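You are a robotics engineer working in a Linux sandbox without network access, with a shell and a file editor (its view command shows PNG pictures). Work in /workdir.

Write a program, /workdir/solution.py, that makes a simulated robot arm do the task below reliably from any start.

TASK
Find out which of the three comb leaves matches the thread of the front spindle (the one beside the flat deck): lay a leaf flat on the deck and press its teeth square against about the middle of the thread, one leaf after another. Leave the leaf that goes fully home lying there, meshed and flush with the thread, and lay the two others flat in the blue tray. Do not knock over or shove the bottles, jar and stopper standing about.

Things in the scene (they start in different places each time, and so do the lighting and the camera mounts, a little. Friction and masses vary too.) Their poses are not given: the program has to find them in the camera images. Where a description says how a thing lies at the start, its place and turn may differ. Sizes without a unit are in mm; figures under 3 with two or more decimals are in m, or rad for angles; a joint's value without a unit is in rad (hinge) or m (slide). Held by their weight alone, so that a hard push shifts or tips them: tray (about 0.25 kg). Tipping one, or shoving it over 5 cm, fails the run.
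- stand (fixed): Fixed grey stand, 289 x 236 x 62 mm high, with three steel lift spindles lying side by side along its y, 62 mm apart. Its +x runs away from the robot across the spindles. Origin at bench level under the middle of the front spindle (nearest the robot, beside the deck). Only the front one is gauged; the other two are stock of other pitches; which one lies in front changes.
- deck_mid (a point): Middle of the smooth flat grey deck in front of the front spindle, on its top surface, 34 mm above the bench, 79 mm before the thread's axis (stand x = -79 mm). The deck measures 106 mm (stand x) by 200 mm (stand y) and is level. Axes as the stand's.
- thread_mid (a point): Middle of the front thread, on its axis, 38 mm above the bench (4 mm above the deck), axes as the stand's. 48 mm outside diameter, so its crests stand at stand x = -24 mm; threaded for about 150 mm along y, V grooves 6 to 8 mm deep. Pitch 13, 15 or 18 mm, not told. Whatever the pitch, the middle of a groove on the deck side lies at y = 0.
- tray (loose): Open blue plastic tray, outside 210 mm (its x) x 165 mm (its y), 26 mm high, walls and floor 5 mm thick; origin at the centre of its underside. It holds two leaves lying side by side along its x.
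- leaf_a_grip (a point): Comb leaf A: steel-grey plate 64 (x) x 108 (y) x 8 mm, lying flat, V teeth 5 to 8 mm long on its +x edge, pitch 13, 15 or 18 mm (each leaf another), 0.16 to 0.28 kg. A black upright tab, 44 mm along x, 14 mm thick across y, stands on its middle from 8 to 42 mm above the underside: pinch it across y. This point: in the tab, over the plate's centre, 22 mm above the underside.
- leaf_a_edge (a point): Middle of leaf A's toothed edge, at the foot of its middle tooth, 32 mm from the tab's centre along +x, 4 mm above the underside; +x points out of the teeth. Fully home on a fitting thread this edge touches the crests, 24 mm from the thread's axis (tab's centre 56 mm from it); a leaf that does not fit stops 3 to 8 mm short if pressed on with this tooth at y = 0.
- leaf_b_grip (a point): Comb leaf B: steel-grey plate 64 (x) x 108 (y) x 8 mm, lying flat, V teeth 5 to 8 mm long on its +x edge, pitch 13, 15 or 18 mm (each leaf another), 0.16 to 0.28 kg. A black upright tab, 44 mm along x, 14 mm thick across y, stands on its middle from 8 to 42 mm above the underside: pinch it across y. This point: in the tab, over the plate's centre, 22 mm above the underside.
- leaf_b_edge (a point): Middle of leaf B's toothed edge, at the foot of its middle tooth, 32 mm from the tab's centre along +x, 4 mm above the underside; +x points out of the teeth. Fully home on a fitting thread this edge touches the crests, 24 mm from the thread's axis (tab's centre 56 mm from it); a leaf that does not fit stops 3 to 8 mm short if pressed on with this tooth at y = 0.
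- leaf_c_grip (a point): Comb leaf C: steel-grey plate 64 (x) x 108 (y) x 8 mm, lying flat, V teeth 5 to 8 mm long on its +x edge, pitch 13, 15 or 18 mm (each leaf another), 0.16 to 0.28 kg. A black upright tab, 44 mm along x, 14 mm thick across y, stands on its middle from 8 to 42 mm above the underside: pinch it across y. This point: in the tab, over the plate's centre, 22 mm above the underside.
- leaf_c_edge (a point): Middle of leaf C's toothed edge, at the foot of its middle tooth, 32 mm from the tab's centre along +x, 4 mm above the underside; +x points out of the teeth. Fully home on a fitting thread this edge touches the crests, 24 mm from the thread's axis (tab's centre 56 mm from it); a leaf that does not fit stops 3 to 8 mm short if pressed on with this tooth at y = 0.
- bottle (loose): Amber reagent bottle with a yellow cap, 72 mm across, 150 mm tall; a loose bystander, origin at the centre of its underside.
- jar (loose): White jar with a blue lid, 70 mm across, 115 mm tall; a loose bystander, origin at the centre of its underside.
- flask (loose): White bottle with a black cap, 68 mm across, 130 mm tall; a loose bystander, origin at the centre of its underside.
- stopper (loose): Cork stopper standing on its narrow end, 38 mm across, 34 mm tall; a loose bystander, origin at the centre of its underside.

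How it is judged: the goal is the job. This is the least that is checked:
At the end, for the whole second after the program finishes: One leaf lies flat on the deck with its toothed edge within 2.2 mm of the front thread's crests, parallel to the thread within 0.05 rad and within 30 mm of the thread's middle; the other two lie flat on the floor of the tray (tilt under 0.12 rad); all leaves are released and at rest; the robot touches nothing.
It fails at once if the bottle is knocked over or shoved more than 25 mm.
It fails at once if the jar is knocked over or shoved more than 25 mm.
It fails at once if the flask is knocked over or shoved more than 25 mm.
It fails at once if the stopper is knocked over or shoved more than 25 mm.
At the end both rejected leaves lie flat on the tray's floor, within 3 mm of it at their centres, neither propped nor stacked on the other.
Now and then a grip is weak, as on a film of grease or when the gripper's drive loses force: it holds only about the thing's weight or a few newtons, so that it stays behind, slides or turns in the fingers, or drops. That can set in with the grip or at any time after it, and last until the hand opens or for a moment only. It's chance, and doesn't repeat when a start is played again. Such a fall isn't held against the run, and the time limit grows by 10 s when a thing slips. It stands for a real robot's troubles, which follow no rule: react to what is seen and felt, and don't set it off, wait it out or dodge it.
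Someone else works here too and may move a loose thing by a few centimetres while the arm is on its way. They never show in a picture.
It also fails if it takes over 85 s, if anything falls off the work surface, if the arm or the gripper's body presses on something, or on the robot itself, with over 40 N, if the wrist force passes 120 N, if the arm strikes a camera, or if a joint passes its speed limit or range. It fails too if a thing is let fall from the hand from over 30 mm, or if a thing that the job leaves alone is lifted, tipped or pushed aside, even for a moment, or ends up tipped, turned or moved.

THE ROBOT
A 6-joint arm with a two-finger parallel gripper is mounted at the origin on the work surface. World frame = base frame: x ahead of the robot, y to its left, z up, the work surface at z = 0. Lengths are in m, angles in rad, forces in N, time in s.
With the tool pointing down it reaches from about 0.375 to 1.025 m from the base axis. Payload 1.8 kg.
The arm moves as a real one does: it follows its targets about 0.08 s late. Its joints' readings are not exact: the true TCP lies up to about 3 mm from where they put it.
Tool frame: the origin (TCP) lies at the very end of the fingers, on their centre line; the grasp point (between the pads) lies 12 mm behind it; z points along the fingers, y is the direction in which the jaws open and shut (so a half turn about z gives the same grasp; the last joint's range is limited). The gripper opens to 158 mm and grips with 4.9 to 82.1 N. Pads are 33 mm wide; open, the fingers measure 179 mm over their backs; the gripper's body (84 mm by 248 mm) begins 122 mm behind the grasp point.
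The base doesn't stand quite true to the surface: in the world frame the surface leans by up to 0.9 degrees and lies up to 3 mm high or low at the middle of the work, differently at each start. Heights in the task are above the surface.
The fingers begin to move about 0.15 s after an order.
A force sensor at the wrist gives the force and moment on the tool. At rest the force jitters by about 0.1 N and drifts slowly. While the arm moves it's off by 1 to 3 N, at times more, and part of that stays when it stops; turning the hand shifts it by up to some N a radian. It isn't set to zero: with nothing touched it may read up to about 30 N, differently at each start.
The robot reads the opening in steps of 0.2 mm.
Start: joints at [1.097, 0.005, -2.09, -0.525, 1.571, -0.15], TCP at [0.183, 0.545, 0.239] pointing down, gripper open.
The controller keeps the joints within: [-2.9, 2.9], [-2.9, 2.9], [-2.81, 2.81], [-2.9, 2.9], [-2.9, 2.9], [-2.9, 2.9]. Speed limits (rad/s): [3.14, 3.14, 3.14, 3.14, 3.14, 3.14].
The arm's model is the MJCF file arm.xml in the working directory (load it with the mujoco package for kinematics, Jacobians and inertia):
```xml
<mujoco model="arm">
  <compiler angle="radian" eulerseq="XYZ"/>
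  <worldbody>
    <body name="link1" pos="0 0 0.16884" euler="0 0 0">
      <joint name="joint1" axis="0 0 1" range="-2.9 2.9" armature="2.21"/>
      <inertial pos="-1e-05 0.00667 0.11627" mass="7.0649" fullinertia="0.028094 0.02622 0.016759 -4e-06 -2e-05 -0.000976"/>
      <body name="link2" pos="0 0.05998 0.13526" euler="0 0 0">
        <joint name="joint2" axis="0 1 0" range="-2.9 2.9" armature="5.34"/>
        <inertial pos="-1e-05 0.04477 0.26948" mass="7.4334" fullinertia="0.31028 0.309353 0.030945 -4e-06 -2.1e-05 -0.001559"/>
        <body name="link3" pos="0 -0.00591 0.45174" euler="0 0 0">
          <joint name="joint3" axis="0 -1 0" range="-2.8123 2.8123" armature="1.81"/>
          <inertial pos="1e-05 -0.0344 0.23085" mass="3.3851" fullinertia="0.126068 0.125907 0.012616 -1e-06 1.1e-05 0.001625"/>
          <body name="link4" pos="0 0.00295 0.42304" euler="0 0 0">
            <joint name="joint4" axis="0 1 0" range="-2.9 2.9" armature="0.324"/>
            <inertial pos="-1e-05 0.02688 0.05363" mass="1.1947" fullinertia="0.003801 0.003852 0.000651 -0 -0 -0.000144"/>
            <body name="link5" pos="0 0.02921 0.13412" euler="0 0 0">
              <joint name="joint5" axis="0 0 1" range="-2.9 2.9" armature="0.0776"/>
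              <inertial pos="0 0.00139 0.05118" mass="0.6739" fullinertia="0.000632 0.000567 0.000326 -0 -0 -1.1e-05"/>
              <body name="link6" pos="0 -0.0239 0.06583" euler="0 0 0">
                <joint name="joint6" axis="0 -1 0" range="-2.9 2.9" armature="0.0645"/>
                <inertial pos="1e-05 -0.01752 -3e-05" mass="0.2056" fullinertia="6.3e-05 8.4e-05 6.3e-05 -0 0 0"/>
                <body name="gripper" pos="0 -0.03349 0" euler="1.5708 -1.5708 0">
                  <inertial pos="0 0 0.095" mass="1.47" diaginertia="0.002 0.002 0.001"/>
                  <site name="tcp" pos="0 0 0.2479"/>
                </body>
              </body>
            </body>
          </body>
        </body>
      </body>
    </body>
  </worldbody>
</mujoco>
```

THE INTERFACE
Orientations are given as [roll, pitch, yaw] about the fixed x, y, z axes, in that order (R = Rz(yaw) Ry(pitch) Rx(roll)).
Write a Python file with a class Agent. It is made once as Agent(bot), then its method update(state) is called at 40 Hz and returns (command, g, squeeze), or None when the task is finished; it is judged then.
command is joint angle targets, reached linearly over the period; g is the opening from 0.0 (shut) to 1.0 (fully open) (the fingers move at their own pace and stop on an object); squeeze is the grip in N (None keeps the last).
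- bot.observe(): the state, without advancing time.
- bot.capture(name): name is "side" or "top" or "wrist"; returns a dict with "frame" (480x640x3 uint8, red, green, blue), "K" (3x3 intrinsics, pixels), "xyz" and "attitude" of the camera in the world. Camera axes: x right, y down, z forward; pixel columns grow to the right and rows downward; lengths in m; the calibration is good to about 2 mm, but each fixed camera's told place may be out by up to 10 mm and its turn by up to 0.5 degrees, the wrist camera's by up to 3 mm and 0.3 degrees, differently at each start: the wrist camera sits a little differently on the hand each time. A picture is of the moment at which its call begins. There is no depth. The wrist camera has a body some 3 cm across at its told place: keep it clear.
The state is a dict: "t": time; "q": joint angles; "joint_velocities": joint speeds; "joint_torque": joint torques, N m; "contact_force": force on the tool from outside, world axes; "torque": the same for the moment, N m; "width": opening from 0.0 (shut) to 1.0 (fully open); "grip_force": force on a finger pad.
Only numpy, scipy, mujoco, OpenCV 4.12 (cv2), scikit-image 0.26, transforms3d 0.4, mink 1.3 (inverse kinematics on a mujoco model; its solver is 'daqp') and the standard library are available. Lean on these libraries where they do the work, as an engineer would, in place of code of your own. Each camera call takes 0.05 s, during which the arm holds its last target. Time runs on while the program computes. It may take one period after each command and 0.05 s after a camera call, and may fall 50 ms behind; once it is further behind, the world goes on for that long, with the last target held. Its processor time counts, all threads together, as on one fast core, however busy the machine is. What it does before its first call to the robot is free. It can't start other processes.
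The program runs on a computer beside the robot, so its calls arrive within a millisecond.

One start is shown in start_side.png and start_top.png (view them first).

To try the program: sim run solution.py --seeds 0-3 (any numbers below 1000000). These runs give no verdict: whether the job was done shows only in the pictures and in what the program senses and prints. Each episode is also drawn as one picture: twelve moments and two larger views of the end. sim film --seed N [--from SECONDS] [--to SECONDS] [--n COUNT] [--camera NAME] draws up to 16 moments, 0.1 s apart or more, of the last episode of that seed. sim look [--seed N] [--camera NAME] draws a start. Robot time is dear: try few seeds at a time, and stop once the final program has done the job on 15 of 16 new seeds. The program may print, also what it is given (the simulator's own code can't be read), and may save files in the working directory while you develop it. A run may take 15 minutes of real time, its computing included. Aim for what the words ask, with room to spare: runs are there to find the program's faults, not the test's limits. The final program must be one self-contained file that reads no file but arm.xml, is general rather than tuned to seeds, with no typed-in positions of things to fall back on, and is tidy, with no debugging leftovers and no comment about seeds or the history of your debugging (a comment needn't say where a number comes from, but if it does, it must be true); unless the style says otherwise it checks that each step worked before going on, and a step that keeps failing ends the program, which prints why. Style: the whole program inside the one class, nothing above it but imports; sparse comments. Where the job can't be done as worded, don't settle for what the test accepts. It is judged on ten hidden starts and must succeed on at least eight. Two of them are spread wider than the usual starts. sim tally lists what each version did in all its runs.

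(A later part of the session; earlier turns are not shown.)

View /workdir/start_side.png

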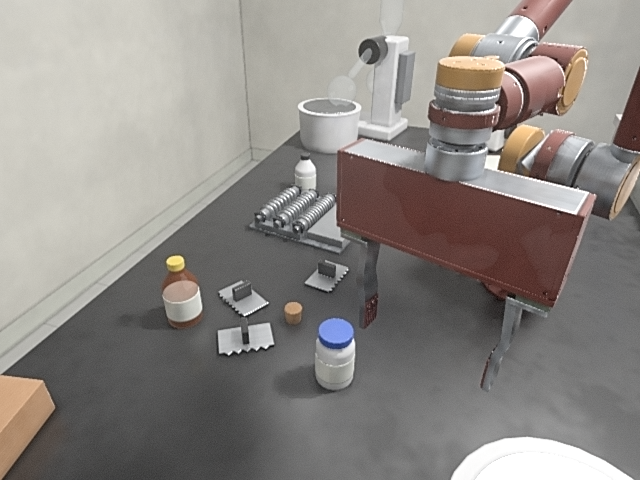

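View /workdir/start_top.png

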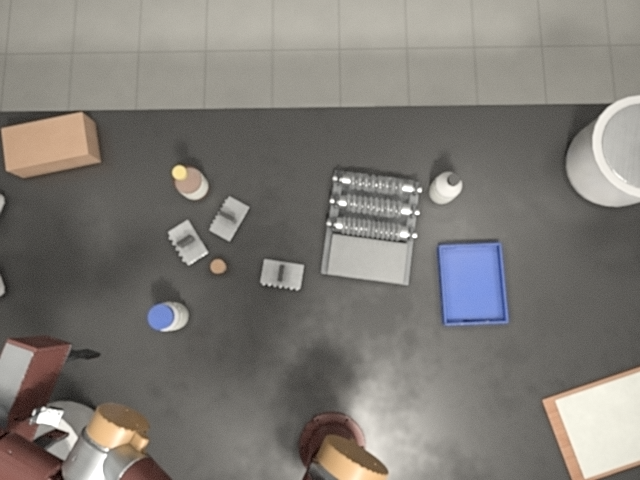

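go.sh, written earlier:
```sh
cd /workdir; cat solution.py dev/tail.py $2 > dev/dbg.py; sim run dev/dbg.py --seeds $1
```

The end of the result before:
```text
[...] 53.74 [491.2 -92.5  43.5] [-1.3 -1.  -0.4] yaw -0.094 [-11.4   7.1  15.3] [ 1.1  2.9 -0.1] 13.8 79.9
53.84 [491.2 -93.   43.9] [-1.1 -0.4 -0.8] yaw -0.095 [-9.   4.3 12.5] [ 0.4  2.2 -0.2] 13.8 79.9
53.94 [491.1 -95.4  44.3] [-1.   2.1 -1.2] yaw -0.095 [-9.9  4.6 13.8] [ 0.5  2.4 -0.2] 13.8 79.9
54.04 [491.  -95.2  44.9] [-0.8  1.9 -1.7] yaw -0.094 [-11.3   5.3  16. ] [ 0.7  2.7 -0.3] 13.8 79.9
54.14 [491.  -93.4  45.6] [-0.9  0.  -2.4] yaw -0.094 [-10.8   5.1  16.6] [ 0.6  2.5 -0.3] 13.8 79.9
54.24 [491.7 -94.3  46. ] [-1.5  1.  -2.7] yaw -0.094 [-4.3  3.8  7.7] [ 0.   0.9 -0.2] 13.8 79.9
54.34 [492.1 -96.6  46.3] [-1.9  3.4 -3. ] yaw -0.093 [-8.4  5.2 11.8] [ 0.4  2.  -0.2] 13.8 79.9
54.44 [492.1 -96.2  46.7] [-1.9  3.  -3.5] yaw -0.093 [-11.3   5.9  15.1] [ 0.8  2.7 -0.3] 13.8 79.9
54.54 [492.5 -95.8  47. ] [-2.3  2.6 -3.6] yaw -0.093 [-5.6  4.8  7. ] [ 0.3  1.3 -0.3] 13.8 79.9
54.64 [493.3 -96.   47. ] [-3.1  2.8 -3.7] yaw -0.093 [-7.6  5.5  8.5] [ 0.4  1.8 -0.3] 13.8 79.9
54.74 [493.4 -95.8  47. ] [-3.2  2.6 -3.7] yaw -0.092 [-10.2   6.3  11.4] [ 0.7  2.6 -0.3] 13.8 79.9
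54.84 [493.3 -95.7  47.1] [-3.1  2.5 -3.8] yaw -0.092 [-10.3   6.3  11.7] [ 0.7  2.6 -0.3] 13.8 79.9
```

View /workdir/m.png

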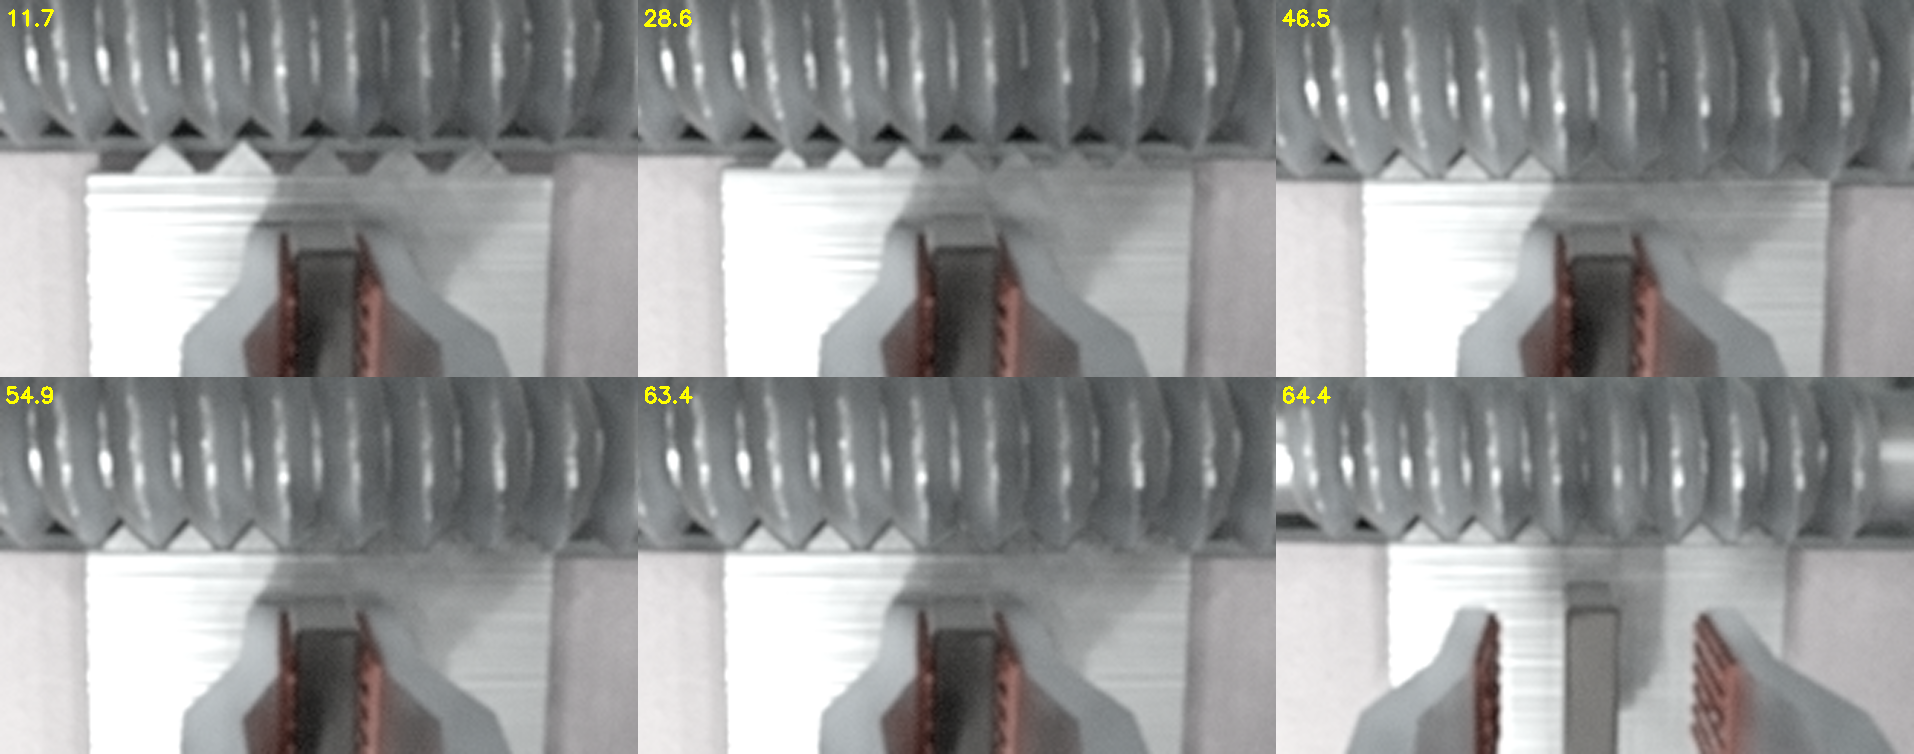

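```bash
cd /workdir && cat -n solution.py
```

```bash
cd /workdir && ls dev data; cat dev/go.sh dev/off.py dev/t8.py dev/show.py; ls dev/*tail* 2>/dev/null && cat dev/tail.py
```

```text
     1	from contextlib import suppress
     2	from itertools import product
     3	from types import SimpleNamespace
     4	
     5	import cv2
     6	import mink
     7	import mujoco
     8	import numpy as np
     9	from scipy.spatial.transform import Rotation
    10	
    11	
    12	class Agent:
    13	    """Gauges the front thread with each comb leaf, leaves the match home and trays the others.
    14	
    15	    A pose is [x, y, z, roll, pitch, yaw]. The hand frame is the tool frame turned z-up; a leaf
    16	    is always held with its teeth along the hand's +x, in sight of the wrist camera.
    17	    """
    18	
    19	    class Failure(Exception):
    20	        """The job cannot go on."""
    21	
    22	    class Retry(Exception):
    23	        """The present leaf has to be found and picked up afresh."""
    24	
    25	    DT = 0.025
    26	    TRIES = 6
    27	    PITCHES = (13, 15, 18)
    28	    STROKE, AJAR = 0.158, 0.044
    29	    SQUEEZE, PRESS = 80.0, 10.0
    30	    WRIST_LIMIT = 2.84
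    31	    DECK_Z, FLOOR_Z = 0.034, 0.005
    32	    GRIP_Z, TRAVEL_Z, HIGH_Z = 0.015, 0.10, 0.21
    33	    LAY_X, HOME_X = -0.072, -0.056  # the leaf's centre in the stand's frame
    34	    FIT_GAP, HOME_GAP = 0.0022, 0.0013  # to count as the match; to be left lying
    35	    SLOTS = ((0.047, 0.008), (-0.049, 0.016))  # place along the tray's x, and its tolerance
    36	    FAINT, FAIR, PLAIN = 0.3, 0.58, 0.82  # scores of an outline in a picture
    37	    FLAT = (0, 1, 2, 5)  # the free coordinates of a level pose
    38	    FLIP = np.diag([1.0, -1.0, -1.0, 1.0])
    39	
    40	    def __init__(self, bot):
    41	        cv2.setNumThreads(1)
    42	        self.bot = bot
    43	        model = mujoco.MjModel.from_xml_path("arm.xml")
    44	        self.offset = model.body_pos[:model.body("gripper").id, 1].sum()
    45	        self.config = mink.Configuration(model)
    46	        self.reach_task = mink.FrameTask("tcp", "site", 1.0, 1.0)
    47	        self.joint_limit = mink.ConfigurationLimit(model, min_distance_from_limits=0.025)
    48	        self.tab = self.outline(self.rectangle(-0.022, 0.022, 0.007, 0.042)[::-1])
    49	        self.combs = {pitch: self.comb_outline(pitch) for pitch in self.PITCHES}
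    50	        self.tab_ends = self.outline([(0.022, 0.006, 0.042), (0.022, -0.006, 0.042)],
    51	                                     [(-0.022, -0.006, 0.042), (-0.022, 0.006, 0.042)])
    52	        self.plate = self.outline(self.rectangle(-0.0335, 0.0335, 0.054, 0.008))
    53	        self.stand_edges = self.outline(
    54	            self.rectangle(-0.132, -0.026, 0.100, self.DECK_Z),
    55	            [(-0.12, -0.118, 0.01), (-0.03, -0.118, 0.01)],
    56	            [(-0.03, 0.118, 0.01), (-0.12, 0.118, 0.01)])
    57	        self.stand_shape = self.outline(
    58	            self.rectangle(-0.132, 0.157, 0.118, 0.02), self.rectangle(-0.132, -0.026, 0.104, 0.02))
    59	        self.tray_rim = self.outline(self.rectangle(-0.105, 0.105, 0.0825, 0.026))
    60	        self.leaves = {}
    61	        self.stowed = 0
    62	        self.bystanders = {}
    63	        self.stand = self.tray = self.match = None
    64	        self.held = None  # the leaf's pose in the hand
    65	        self.seat = None  # the hand's pose when that leaf last rested on something
    66	        self.state = bot.observe()
    67	        self.q = np.array(self.state["q"])
    68	        self.target = self.hand()
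    69	        self.step = np.zeros(6)
    70	        self.opening = self.STROKE
    71	        self.routine = self.job()
    72	
    73	    def update(self, state):
    74	        self.state = state
    75	        try:
    76	            next(self.routine)
    77	        except StopIteration:
    78	            return None
    79	        except self.Failure as why:
    80	            self.say(f"giving up: {why}")
    81	            return None
    82	        return self.q, self.opening / self.STROKE, self.SQUEEZE
    83	
    84	    def say(self, text):
    85	        print(f"{self.state['t']:5.1f} s  {text}")
    86	
    87	    # The job
    88	
    89	    def job(self):
    90	        spots = self.survey()
    91	        yield from self.scan(spots)
    92	        likely = yield from self.inspect_stand()
    93	        # The leaf that looks right goes last: once one lies home, the deck is taken.
    94	        order = sorted(self.leaves, key=lambda p: (p == likely, np.linalg.norm(self.leaves[p][:2] - self.stand[:2])))
    95	        for pitch in order:
    96	            yield from self.handle(pitch, pitch == likely)
    97	        if self.match is None:
    98	            raise self.Failure("no leaf went fully home")
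    99	        self.say(f"done: the {self.match} mm leaf matches the thread")
   100	
   101	    def handle(self, pitch, likely):
   102	        rejected = self.match is not None
   103	        surprises = 0
   104	        for _ in range(self.TRIES):
   105	            try:
   106	                yield from self.pick(pitch)
   107	                if not rejected:
   108	                    home = yield from self.gauge(pitch)
   109	                    surprises += home != likely
   110	                    if home != likely and (likely or surprises < 2):
   111	                        raise self.Retry("the press disagrees with the look of the thread")
   112	                    if home:
   113	                        yield from self.leave_home(pitch)
   114	                        return
   115	                    rejected = True
   116	                    yield from self.move(self.compose(self.target, [-0.012, 0, 0.003, 0, 0, 0]))
   117	                    yield from self.lift(pitch)
   118	                yield from self.stow(pitch)
   119	                return
   120	            except self.Retry as why:
   121	                self.say(f"{pitch} mm leaf: {why}")
   122	                yield from self.recover(pitch)
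   123	        raise self.Failure(f"the {pitch} mm leaf kept going wrong")
   124	
   125	    def recover(self, pitch):
   126	        """Sets down whatever is still held and finds the leaf again."""
   127	        if self.held is not None:
   128	            if self.gripping() and np.linalg.norm(self.target[:2] - self.seat[:2]) > 0.03:
   129	                yield from self.touch_down(0.22, 0.035)
   130	            elif self.gripping() and self.hand()[2] > self.seat[2] + 0.002:
   131	                with suppress(self.Retry):
   132	                    yield from self.move([*self.target[:2], self.seat[2], *self.target[3:]], speed=0.12, guard=8.0)
   133	            self.leaves[pitch] = self.compose(self.hand(), self.held)
   134	        yield from self.release()
   135	        yield from self.rise()
   136	        yield from self.settle()
   137	        last = self.leaves.pop(pitch)
   138	        seen = self.spot_leaf(self.look(), pitch, last)
   139	        if seen is None:
   140	            yield from self.scan([last[:2], self.target[:2]])
   141	        else:
   142	            self.leaves[pitch] = seen
   143	
   144	    def scan(self, spots):
   145	        """Looks down on the given spots, then along the reachable bench, until no leaf is missing."""
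   146	        sweep = [0.6 * np.array([np.cos(a), np.sin(a)]) for a in np.linspace(0.9, -0.9, 5)]
   147	        for number, spot in enumerate([*spots, *sweep]):
   148	            yield from self.overlook(spot)
   149	            missing = set(self.PITCHES) - set(self.leaves)
   150	            found = self.find_leaves(self.look(), missing, spot, 0.3, 4, self.FAIR if number else self.PLAIN)
   151	            for pitch, pose in found.items():
   152	                self.leaves.setdefault(pitch, pose)
   153	            if len(self.leaves) == len(self.PITCHES):
   154	                return
   155	        raise self.Failure("a leaf is nowhere to be seen")
   156	
   157	    def overlook(self, spot):
   158	        bearing = np.arctan2(spot[1], spot[0])
   159	        radius = np.clip(np.hypot(*spot) - 0.11, 0.40, 0.85)
   160	        yield from self.travel([radius * np.cos(bearing), radius * np.sin(bearing), 0.25, 0, 0, bearing])
   161	        yield from self.settle()
   162	
   163	    def inspect_stand(self):
   164	        """Fixes the stand's pose from close by; returns the pitch the thread seems to have."""
   165	        self.opening = self.AJAR
   166	        from_above = self.stand
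   167	        for back, height in ((-0.10, 0.14), (-0.07, 0.11), (-0.13, 0.20)):
   168	            yield from self.travel(self.compose(from_above, [back, 0, height, 0, 0, 0]))
   169	            yield from self.settle()
   170	            view = self.look()
   171	            rough = self.search(view, view.grey, self.stand_edges, from_above, 0.04, np.arange(-4, 5) * 0.025, 0.002)
   172	            # The deck's sides and the base's run close together, so try several offsets along the thread.
   173	            starts = [self.compose(rough[0][0], [0, y, 0, 0, 0, 0]) for y in np.arange(-3, 4) * 0.005]
   174	            self.stand, score = self.best(self.fit(view, self.stand_edges, start, (4, 3, 2, 2)) for start in starts)
   175	            if score > 0.75:
   176	                break
   177	        else:
   178	            raise self.Failure("cannot make out the deck")
   179	        # The top camera is out by about as much for everything else.
   180	        error = self.stand[:2] - from_above[:2]
   181	        self.tray[:3] += [*error, self.stand[2]]
   182	        for disc in self.bystanders.values():
   183	            disc[:2] += error
   184	        likely = self.thread_pitch(view)
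   185	        self.say(f"the thread looks like {likely} mm")
   186	        return likely
   187	
   188	    def pick(self, pitch):
   189	        for _ in range(4):
   190	            grip = self.grip_pose(self.leaves[pitch])
   191	            yield from self.travel([*grip[:2], max(self.TRAVEL_Z, grip[2] + 0.05), 0, 0, grip[5]])
   192	            yield from self.settle()
   193	            seen = self.spot_leaf(self.look(), pitch, self.leaves[pitch])
   194	            if seen is None:
   195	                raise self.Retry("not where it was last seen")
   196	            self.leaves[pitch] = seen
   197	            grip = self.grip_pose(seen)
   198	            if np.linalg.norm(grip[:2] - self.target[:2]) < 0.012 and abs(grip[5] - self.target[5]) < 0.15:
   199	                break
   200	        else:
   201	            raise self.Retry("cannot line up with it")
   202	        yield from self.move(self.compose(grip, [0, 0, 0.035, 0, 0, 0]), guard=10.0)
   203	        yield from self.move(grip, speed=0.12, guard=10.0)
   204	        yield from self.settle(0.15)
   205	        pose, score = self.fit_leaf(self.look(), pitch, seen)
   206	        if score < self.FAINT or np.linalg.norm(pose[:2] - seen[:2]) > 0.005:
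   207	            raise self.Retry("it moved under the hand")
   208	        self.seat = self.target
   209	        yield from self.close()
   210	        self.held = self.relative(self.hand(), pose) * [1, 0, 1, 0, 0, 0]
   211	        self.held = self.check_hold(self.look(), pitch, pixels=8)
   212	        yield from self.lift(pitch)
   213	
   214	    def grip_pose(self, leaf):
   215	        grip = self.compose(leaf, [0, 0, self.GRIP_Z, 0, 0, 0])
   216	        cap = self.relative(grip, [*self.bystanders.get("bottle", grip)[:2], 0, 0, 0, 0])
   217	        if abs(cap[0]) < 0.08 and abs(cap[1]) < 0.165 and grip[2] < 0.035:
   218	            # A higher pinch keeps the gripper's body above the bottle's cap.
   219	            grip[2] += 0.011
   220	        # Where the wrist cannot turn far enough, the closing jaws square the leaf up.
   221	        ahead = self.shoulder(grip)
   222	        turn, now = self.wrap(grip[5] - ahead), self.target[5] - self.shoulder(self.target)
   223	        if abs(turn) > np.pi - 0.06 and abs(now) > 2.5:
   224	            turn = np.copysign(turn, now)
   225	        grip[5] = ahead + np.clip(turn, -self.WRIST_LIMIT, self.WRIST_LIMIT)
   226	        return grip
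   227	
   228	    def lift(self, pitch):
   229	        yield from self.rise(wary=True)
   230	        yield from self.settle(0.1)
   231	        self.held = self.check_hold(self.look(), pitch, pixels=7)
   232	
   233	    def gauge(self, pitch):
   234	        """Lays the held leaf on the deck, presses it on the thread and tells whether it went home."""
   235	        def laid(height):
   236	            return self.hand_for(self.compose(self.stand, [self.LAY_X, 0, self.DECK_Z + height, 0, 0, 0]))
   237	
   238	        yield from self.travel(laid(0.05))
   239	        for height in (0.008, 0.006):
   240	            yield from self.settle()
   241	            view = self.look()
   242	            self.check_hold(view, pitch)
   243	            self.locate_stand(view)
   244	            yield from self.move(laid(height), speed=0.14, guard=8.0)
   245	        rest = yield from self.touch_down(0.02)
   246	        if rest is None:
   247	            raise self.Retry("no deck felt under it")
   248	        yield from self.press(rest)
   249	        felt = self.HOME_X - self.relative(self.stand, self.compose(self.hand(), self.held))[0]
   250	        gap, turn = self.mesh(pitch, "pressed")
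   251	        if abs(gap - felt) > 0.003 or abs(turn) > 0.04:
   252	            raise self.Retry("it shifted in the fingers")
   253	        return gap < self.FIT_GAP
   254	
   255	    def press(self, rest):
   256	        """Admittance: pushes at the thread, yields sideways, and bears down so that the leaf stays flat."""
   257	        axes = self.matrix(self.stand)[:3, :3]
   258	        borne = 0.0
   259	        for _ in range(int(5.0 / self.DT)):
   260	            force = axes.T @ (self.state["contact_force"] - rest)
   261	            down = 2.5 + np.clip(-force[0], 0, self.PRESS)
   262	            speed = np.clip((force + [self.PRESS, 0, -down]) * [0.0018, 0.003, 0.0012], -0.014, 0.014)
   263	            if 0 < borne <= 0.8:
   264	                speed[1] += 0.023 * np.cos(2 * np.pi * borne / 0.4)  # a wiggle frees teeth stuck on a flank
   265	            self.command(self.target + np.r_[axes @ speed * self.DT, 0, 0, 0])
   266	            yield
   267	            ahead = self.relative(self.stand, self.compose(self.hand(), self.held))[0] - self.HOME_X
   268	            if not self.firm() or ahead > 0.004:
   269	                break
   270	            bearing = -force[0] > 0.7 * self.PRESS
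   271	            if bearing or borne:
   272	                borne += self.DT
   273	            if bearing and borne > (1.2 if abs(force[1]) < 0.6 else 2.0):
   274	                return
   275	        raise self.Retry("the grip gave way in the press")
   276	
   277	    def mesh(self, pitch, when):
   278	        """Gap to the crests and turn of the leaf on the deck, both from one picture."""
   279	        view = self.look()
   280	        self.locate_stand(view)
< truncated lines 281-537 >
..., height))
   538	        return [np.mean(leaves, axis=0)[:2], *(pose[:2] for pose in leaves)]
   539	
   540	    def find_leaves(self, view, wanted, spot, reach, count, least=FAIR):
   541	        """Poses of leaves around a spot by pitch, sought by plate and by tab, at bench and deck height."""
   542	        hits = []
   543	        for outline, height in product((self.plate, self.tab), (0.0, self.DECK_Z - 0.004)):
   544	            if set(wanted) <= {pitch for _, score, pitch in hits if score > self.PLAIN}:
   545	                break
   546	            centre = np.array([*spot, height, 0, 0, 0])
   547	            turns = np.arange(30) * np.pi / 30
   548	            for rough, likeness in self.search(view, view.grey, outline, centre, reach, turns, 0.003, count):
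   549	                explained = [pose for pose, score, _ in hits if score > self.PLAIN]
   550	                if likeness > self.FAINT and self.apart(rough, explained):
   551	                    free = self.FLAT if outline is self.plate else (0, 1, 5)
   552	                    hits.append(self.identify(view, self.fit(view, outline, rough, (5, 3), free)[0]))
   553	        found = {}
   554	        for pose, score, pitch in sorted(hits, key=lambda hit: -hit[1]):
   555	            if score > least and self.apart(pose, found.values()):
   556	                found.setdefault(pitch, pose)
   557	        return found
   558	
   559	    def identify(self, view, plate):
   560	        """Pose, score and pitch of the leaf that best explains a plate; it may be leaning on something."""
   561	        ends = [self.compose(plate, [shift, 0, 0, 0, 0, turn]) for shift, turn in ((-0.0015, 0), (0.0015, np.pi))]
   562	        flat = self.best((*self.fit_leaf(view, pitch, end), pitch) for pitch in self.PITCHES for end in ends)
   563	        if flat[1] > self.PLAIN:
   564	            return flat
   565	        leaning = self.best(
   566	            (*self.fit_leaf(view, pitch, self.compose(end, [0, 0, 0, *lean, 0]), (7, 5, 3, 2, 2), range(6)), pitch)
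   567	            for pitch in self.PITCHES for end in ends for lean in ((0.25, 0), (-0.25, 0), (0, 0.25), (0, -0.25)))
   568	        return leaning if leaning[1] > max(0.72, flat[1] + 0.05) and 0.07 < np.hypot(*leaning[0][3:5]) < 0.8 else flat
   569	
   570	    def spot_leaf(self, view, pitch, guess):
   571	        """The leaf's pose near a guess, or None."""
   572	        pose, score = self.fit_leaf(view, pitch, guess, (8, 5, 3, 2, 2))
   573	        if score > self.PLAIN:
   574	            return pose
   575	        if abs(self.relative(self.stand, guess)[:3] - [self.HOME_X, 0, self.DECK_Z]).max() < 0.012:
   576	            pose, score = self.fit_at_thread(view, pitch, guess)
   577	            if score > self.FAINT:
   578	                return pose
   579	        return self.find_leaves(view, [pitch], guess[:2], 0.09, 2).get(pitch)
   580	
   581	    def fit_at_thread(self, view, pitch, guess):
   582	        """Meshed teeth barely show and the thread's zigzag can pass for them, so the tab's ends lead."""
   583	        _, y, _, _, _, turn = self.relative(self.stand, guess)
   584	        starts = [self.compose(self.stand, [self.HOME_X - gap, y, self.DECK_Z, 0, 0, turn])
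   585	                  for gap in np.arange(7) * 0.002]
   586	        rough, likeness = self.best(self.fit(view, self.tab_ends, start, (3, 2), (0,)) for start in starts)
   587	        pose, score = self.fit_leaf(view, pitch, rough, (3, 2, 2), (0, 1, 5))
   588	        return pose, score if likeness > self.FAIR else 0.0
   589	
   590	    def locate_stand(self, view):
   591	        pose, score = self.fit(self.past_leaf(view), self.stand_edges, self.stand, (4, 2, 2))
   592	        if score < self.FAINT:
   593	            raise self.Retry("cannot make out the deck")
   594	        self.stand = pose
   595	
   596	    def thread_pitch(self, view):
   597	        y, angle = np.meshgrid(np.arange(-0.066, 0.0661, 0.001), np.linspace(-1.0, 1.0, 15))
   598	        points = np.stack([0.022 * np.sin(angle), y, 0.038 + 0.022 * np.cos(angle)], axis=-1)
   599	        rows = self.sample(view.grey, self.project(view, self.stand, points))
   600	        rows -= rows.mean(axis=1, keepdims=True)
   601	        return max(self.PITCHES, key=lambda pitch: np.abs(rows @ np.exp(2e3j * np.pi * y[0] / pitch)).sum())
   602	
   603	    def locate_tray(self, view):
   604	        view = self.past_leaf(view)
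   605	        red, _, blue = cv2.split(view.frame.astype(np.float32))
   606	        view.grey = cv2.GaussianBlur(blue - red, (0, 0), 0.8)
   607	        rough = self.search(view, view.grey, self.tray_rim, self.tray, 0.07, np.arange(-8, 9) * 0.04, 0.003)[0][0]
   608	        pose, score = self.fit(view, self.tray_rim, rough, (6, 3, 2))
   609	        if score < self.FAIR:
   610	            raise self.Retry("cannot make out the tray")
   611	        self.tray = pose
   612	
   613	    # Pictures
   614	
   615	    def look(self, camera="wrist"):
   616	        self.state = self.bot.observe()
   617	        shot = self.bot.capture(camera)
   618	        frame = np.ascontiguousarray(shot["frame"])
   619	        grey = cv2.GaussianBlur(cv2.cvtColor(frame, cv2.COLOR_RGB2GRAY).astype(np.float32), (0, 0), 0.7)
   620	        view = SimpleNamespace(frame=frame, grey=grey, hand=self.hand(), clear=np.zeros(grey.shape, np.float32),
   621	                               P=shot["K"] @ np.linalg.inv(self.matrix([*shot["xyz"], *shot["attitude"]]))[:3])
   622	        view.clear[3:-3, 3:-3] = 1
   623	        if camera == "wrist":
   624	            view.clear[345:] = 0  # the gripper's body
   625	            half = self.state["width"] * self.STROKE / 2
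   626	            for side in (-1, 1):
   627	                self.hide(view, view.hand, (-0.018, 0.018), (side * (half - 0.002), side * (half + 0.016)), (0, 0.06))
   628	                self.hide(view, view.hand, (-0.018, 0.018), (side * half, side * (half + 0.022)), (0.04, 0.11))
   629	        return view
   630	
   631	    def hide(self, view, pose, xs, ys, zs):
   632	        corners = self.project(view, pose, np.array([(x, y, z) for x in xs for y in ys for z in zs]))
   633	        cv2.fillConvexPoly(view.clear, cv2.convexHull(corners.round().astype(np.int32)), 0)
   634	
   635	    def past_leaf(self, view):
   636	        view = SimpleNamespace(**{**vars(view), "clear": view.clear.copy()})
   637	        for pose in self.leaves.values() if self.held is None else [self.compose(view.hand, self.held)]:
   638	            self.hide(view, pose, (-0.036, 0.044), (-0.058, 0.058), (0, 0.008))
   639	        return view
   640	
   641	    def project(self, view, pose, points):
   642	        camera = view.P @ self.matrix(pose)
   643	        image = points @ camera[:, :3].T + camera[:, 3]
   644	        return image[..., :2] / image[..., 2:]
   645	
   646	    @staticmethod
   647	    def sample(image, pixels):
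   648	        return cv2.remap(image, pixels.astype(np.float32), None, cv2.INTER_LINEAR)
   649	
   650	    def search(self, view, image, outline, centre, reach, turns, cell, count=1):
   651	        """Best matches (pose, score) of a bright shape's outline around a pose, on a level plane."""
   652	        points, normals = outline
   653	        margin = int(np.hypot(points[:, 0], points[:, 1]).max() / cell) + 2
   654	        half = (np.broadcast_to(reach, 2) / cell).astype(int)
   655	        corner = centre[:2] - (half + margin) * cell
   656	        plane = view.P @ [[cell, 0, corner[0]], [0, cell, corner[1]], [0, 0, centre[2] + points[0, 2]], [0, 0, 1]]
   657	        flat, clear = (cv2.warpPerspective(layer, plane, tuple(2 * (half + margin) + 1),
   658	                                           flags=cv2.INTER_LINEAR | cv2.WARP_INVERSE_MAP)
   659	                       for layer in (image, view.clear))
   660	        flat = cv2.GaussianBlur(flat, (0, 0), 0.8)
   661	        slope = np.dstack([cv2.Sobel(flat, -1, 1, 0), cv2.Sobel(flat, -1, 0, 1)]) / 8
   662	        slope *= (cv2.erode(clear, np.ones((3, 3))) / np.sqrt((slope ** 2).sum(axis=2) + 36))[..., None]
   663	        scores = []
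   664	        for turn in turns:
   665	            axes = self.matrix([0, 0, 0, 0, 0, centre[5] + turn])[:2, :3]
   666	            cells = (points @ axes.T / cell).round().astype(int) + margin
   667	            template = np.zeros((2 * margin + 1, 2 * margin + 1, 2), np.float32)
   668	            np.add.at(template, (cells[:, 1], cells[:, 0]), -normals @ axes.T / len(points))
   669	            scores.append(cv2.matchTemplate(slope, template, cv2.TM_CCORR))
   670	        scores = np.array(scores)
   671	        peaks, found = scores.max(axis=0), []
   672	        for _ in range(count):
   673	            _, score, _, (i, j) = cv2.minMaxLoc(peaks)
   674	            shift = (np.array([i, j]) - half) * cell
   675	            found.append((centre + [*shift, 0, 0, 0, turns[scores[:, j, i].argmax()]], score))
   676	            cv2.circle(peaks, (i, j), int(0.06 / cell), -1.0, -1)
   677	        return found
   678	
   679	    @staticmethod
   680	    def best(trials):
   681	        return max(trials, key=lambda trial: trial[1])
   682	
   683	    def fit_leaf(self, view, pitch, pose, spans=(5, 3, 2, 2), free=FLAT):
   684	        """As fit, with the teeth making half the score: any corner can pass for a plate."""
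   685	        points, normals = self.combs[pitch]
   686	        pose, score = self.fit(view, (points, normals), pose, spans, free, swell=True)
   687	        teeth = points[:, 0] > 0.0325
   688	        return pose, (score + self.fit(view, (points[teeth], normals[teeth]), pose, ())[1]) / 2
   689	
   690	    def fit(self, view, outline, pose, spans, free=FLAT, swell=False):
   691	        """Pulls an outline onto the picture's edges, searching spans of pixels; returns pose and score."""
   692	        points, normals = outline
   693	        pose, free = np.array(pose, float), list(free)
   694	        for span in (*spans, 0):
   695	            pixels = self.project(view, pose, points)
   696	            out = self.project(view, pose, points + 0.001 * normals) - pixels
   697	            out /= np.linalg.norm(out, axis=1, keepdims=True)
   698	            clear = self.sample(view.clear, pixels[None])[0]
   699	            if clear.mean() < 0.25:
   700	                return pose, 0.0
   701	            if not span:
   702	                break
   703	            steps = np.arange(-span - 1, span + 1.1, 0.5)
   704	            profile = self.sample(view.grey, pixels[:, None] + steps[:, None] * out[:, None])
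   705	            slope = profile[:, :-2] - profile[:, 2:]
   706	            slope = np.maximum(slope, -0.4 * slope)
   707	            peak = (slope[:, 1:-1] * np.exp(-0.5 * (steps[2:-2] / span) ** 2)).argmax(axis=1) + 1
   708	            left, top, right = (slope[np.arange(len(peak)), peak + k] for k in (-1, 0, 1))
   709	            curvature = np.maximum(2 * top - left - right, 1e-3)
   710	            error = steps[peak + 1] + np.clip(0.25 * (right - left) / curvature, -0.5, 0.5)
   711	            trust = clear * top ** 2 / (top ** 2 + 25)
   712	            jacobian = np.stack([((self.project(view, pose + 1e-5 * np.eye(6)[k], points) - pixels) * out).sum(axis=1)
   713	                                 for k in free], axis=1) / 1e-5
   714	            # One more unknown: glare swells a leaf's bright plate evenly all round.
   715	            jacobian = np.c_[jacobian, swell & (points[:, 2] < 0.02)]
   716	            change = np.zeros(len(free) + 1)
   717	            for _ in range(4):
   718	                weighted = jacobian.T * trust / (1 + ((error - jacobian @ change) / (0.3 * span)) ** 2)
   719	                change = np.linalg.solve(weighted @ jacobian + np.diag([1e3] * len(free) + [0.3]), weighted @ error)
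   720	            pose[free] += change[:-1]
   721	        steps = 0.7 * np.array([[[1, 0], [-1, 0], [0, 1], [0, -1]]])
   722	        near = self.sample(view.grey, pixels[:, None] + steps)
   723	        slope = near[:, ::2] - near[:, 1::2]
   724	        across = (slope * out).sum(axis=1)
   725	        merit = np.where(across < 0, 1.0, 0.5) * across ** 2 / ((slope ** 2).sum(axis=1) + 25)
   726	        return pose, float(merit @ clear / clear.sum())
   727	
   728	    # Geometry
   729	
   730	    @staticmethod
   731	    def rectangle(back, front, half, z):
   732	        return [(back, -half, z), (front, -half, z), (front, half, z), (back, half, z), (back, -half, z)]
   733	
   734	    @staticmethod
   735	    def circle(radius, z):
   736	        angles = np.linspace(0, 2 * np.pi, 32, endpoint=False)
   737	        normals = np.c_[np.cos(angles), np.sin(angles), 0 * angles]
   738	        return radius * normals + [0, 0, z], normals
   739	
   740	    def comb_outline(self, pitch):
   741	        depth = (pitch / 2 - 1.2) / 1e3
   742	        teeth = int((0.054 - depth) * 1e3 // pitch)
   743	        edge = [(0.032 + (k == 0) * depth, tooth * pitch / 1e3 + k * depth, 0.008)
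   744	                for tooth in range(-teeth, teeth + 1) for k in (-1, 0, 1)]
   745	        plate = self.rectangle(-0.032, 0.032, 0.054, 0.008)
   746	        return tuple(map(np.vstack, zip(self.outline(plate[:2] + edge + plate[2:]), self.tab)))
   747	
   748	    @staticmethod
   749	    def outline(*lines):
   750	        """Points along polylines that have the bright side on their left, and normals to the dark side."""
   751	        points, normals = [], []
   752	        for line in map(np.array, lines):
   753	            for start, end in zip(line, line[1:]):
   754	                length = np.linalg.norm(end - start)
   755	                count = int(length / 0.0024) if length > 0.004 else 0
   756	                points += [start + (end - start) * (k + 1) / (count + 1) for k in range(count)]
   757	                normals += [np.cross(end - start, [0, 0, 1]) / length] * count
   758	        return np.array(points), np.array(normals)
   759	
   760	    @staticmethod
   761	    def matrix(pose):
   762	        matrix = np.eye(4)
   763	        matrix[:3, :3] = Rotation.from_euler("xyz", pose[3:]).as_matrix()
   764	        matrix[:3, 3] = pose[:3]
   765	        return matrix
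   766	
   767	    @staticmethod
   768	    def pose(matrix):
   769	        return np.r_[matrix[:3, 3], Rotation.from_matrix(matrix[:3, :3]).as_euler("xyz")]
   770	
   771	    def compose(self, frame, pose):
   772	        return self.pose(self.matrix(frame) @ self.matrix(pose))
   773	
   774	    def relative(self, frame, pose):
   775	        return self.pose(np.linalg.inv(self.matrix(frame)) @ self.matrix(pose))
   776	
   777	    @staticmethod
   778	    def apart(pose, others):
   779	        return all(np.linalg.norm(pose[:2] - other[:2]) > 0.04 for other in others)
   780	
   781	    @staticmethod
   782	    def wrap(angle):
   783	        return (angle + np.pi) % (2 * np.pi) - np.pi
```

```text
data:
e1.pkl
e1_d05.png
e1_d10.png
e1_d20.png
e1_l0.png
e1_l2.png
e1_ov.png
e1_side2.png
e1_t10.png
e1_top.png
e1_top2.png
e2.pkl
e2_Adown.png
e2_Agrip.png
e2_Ahover.png
e2_Alift.png
e2_Alow.png
e2_Aover.png
e2_Apress.png
e2_Bdown.png
e2_Bgrip.png
e2_Bhover.png
e2_Blift.png
e2_Blow.png
e2_Bover.png
e2_Bpress.png
e2_Brel.png
e2_Btray.png
e2_Btraydown.png
e2_Btrayup.png
run_104111.pkl
run_172307.pkl
run_175359.pkl
run_179513.pkl
run_19561.pkl
run_206169.pkl
run_212652.pkl
run_231272.pkl
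run_253156.pkl
run_290082.pkl
run_304025.pkl
run_347482.pkl
run_347705.pkl
run_352810.pkl
run_35562.pkl
run_381183.pkl
run_424486.pkl
run_514034.pkl
run_530024.pkl
run_540737.pkl
run_59855.pkl
start_1799220324926.pkl
start_1799220327122.pkl

dev:
base.py
dbg.py
drop.py
e0.py
e1.py
e2.py
ed.py
go.sh
mont.py
off.py
rect.py
show.py
t1.py
t10.py
t2.py
t3.py
t4.py
t5.py
t6.py
t7.py
t8.py
t9.py
tail.py
wrong.py
cd /workdir; cat solution.py dev/tail.py $2 > dev/dbg.py; sim run dev/dbg.py --seeds $1
import sys,pickle,time,numpy as np,cv2
sys.path.insert(0,'/workdir')
from solution import Agent
np.set_printoptions(precision=4,suppress=True,linewidth=200)
class Bot:
    def __init__(s,c=None,w=.3): s.set(c,w)
    def set(s,c,w=.3): s.c=c; s.w=c.get('width',w) if c else w
    def observe(s): return dict(t=0,q=s.c['q'] if s.c and 'q' in s.c else np.array([1.097,0.005,-2.09,-0.525,1.571,-0.15]),width=s.w)
    def capture(s,n): return s.c
def draw(A,v,items,scale=1):
    im=(v.frame[...,::-1]*(0.6+0.4*v.clear[...,None])).astype(np.uint8)
    im=cv2.resize(im,None,fx=scale,fy=scale,interpolation=cv2.INTER_CUBIC)
    for o,p in items:
        for u in A.project(v,p,o[0]):
            x,y=np.round((u+.5)*scale-.5).astype(int)
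            if abs(x)<5000 and abs(y)<5000: cv2.circle(im,(int(x),int(y)),0 if scale<2 else 1,(0,0,255),-1)
    return im
def mont(im,n,f='/workdir/m.png'):
    im=list(im)
    while len(im)%n: im.append(im[0]*0)
    cv2.imwrite(f,np.vstack([np.hstack(im[i:i+n]) for i in range(0,len(im),n)]))
from show import *
import glob
M=[];N=[]
for f in sorted(glob.glob('data/run_*.pkl')):
    k=f[9:-4]; S,L=load(k); pitch=None
    for i,c in enumerate(S):
        if c['who'] not in('pick','mesh','inspect_stand'): continue
        A=Agent(Bot(c)); A.say=lambda t:0; v=A.look(); A.stand=c['stand']; A.held=c['held']; A.leaves=dict(c['leaves'])
        if c['who']=='inspect_stand': A.stand=S[i+1]['stand']; tp=A.thread_pitch(v); continue
        if c['who']=='pick':
            if c['held'] is None: pitch=min(c['leaves'],key=lambda p:np.linalg.norm(c['leaves'][p][:2]-v.hand[:2]))
            continue
        try: g=A.mesh(pitch,'')[0]
        except Exception as e: print(k,c['t'],e); continue
        (M if pitch==tp else N).append(round(float(g*1e3),1))
print(sorted(M)); print(sorted(N))
from off import *
def load(k): return pickle.load(open(f'/workdir/data/run_{k}.pkl','rb'))
def trace(L,a,b,k=2):
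    np.set_printoptions(precision=1,suppress=True,linewidth=200)
    for r in L[(L[:,0]>a)&(L[:,0]<b)][::k]: print('%.2f'%r[0],r[1:4]*1e3,(r[7:10]-r[1:4])*1e3,'yaw %.3f'%r[12],r[13:16],r[16:19],'%.1f %.1f'%(r[19]*158,r[20]))
def pics(S,a,b,n=3):
    ims=[]
    for c in S:
        if a<=c['t']<=b:
            im=c['frame'][...,::-1].copy(); cv2.putText(im,'%.1f %s'%(c['t'],c['who']),(5,470),0,.7,(0,255,255),2); ims.append(im)
    mont(ims,n)
if __name__=='__main__':
    S,L=load(sys.argv[1]); a,b=map(float,sys.argv[2:4])
    if len(sys.argv)>4: trace(L,a,b,int(sys.argv[4]))
    try: pics(S,a,b)
    except Exception: pass
dev/tail.py

import pickle, time, os, sys
_A=Agent
class Agent(_A):
    def __init__(s,bot):
        s.shots=[]; s.log=[]
        cap=bot.capture
        class B:
            def observe(_): return bot.observe()
            def capture(_,n):
                st=bot.observe(); c=dict(cap(n)); f=sys._getframe(2)
                c.update(q=st['q'],width=st['width'],t=st['t'],cam=n,who=f.f_code.co_name,held=s.held,stand=s.stand,tray=s.tray,leaves=dict(s.leaves)); s.shots.append(c); return c
        super().__init__(B())
    def check_hold(s,view,pitch,**a):
        h=s.held.copy(); e=s.compose(view.hand,h); 
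        try: return super().check_hold(view,pitch,**a)
        except s.Retry:
            p,sc=s.fit_leaf(view,pitch,e); s.say(f'  hold fail {np.round(s.relative(e,p)*1e3,1)} {sc:.2f} w {s.state["width"]*158:.1f} f {s.state["grip_force"]:.0f}'); raise
    def update(s,st):
        try: r=super().update(st)
        except Exception:
            import traceback; traceback.print_exc(); r=None
        s.log.append(np.r_[st['t'],s.target,s.hand(),st['contact_force'],st['torque'],st['width'],st['grip_force'],st['q']])
        if r is None or (st['t']>83 and len(s.log)%40==0):
            if r is None:
                s.bot.capture('top')
            k=int(abs(s.shots[0]['xyz'][1])*1e7)
            pickle.dump((s.shots,np.array(s.log)),open(f'data/run_{k}.pkl','wb')); print('saved',k,'by',list(s.bystanders))
        return r
    def grip_pose(s,leaf):
        g=super().grip_pose(leaf)
        if abs(s.wrap(g[5]-leaf[5]))>.03 or g[2]-leaf[2]>.02: s.say(f'  grip off {s.wrap(g[5]-leaf[5]):.2f} h {g[2]-leaf[2]:.3f} r {np.hypot(*g[:2]):.2f}')
        return g
```

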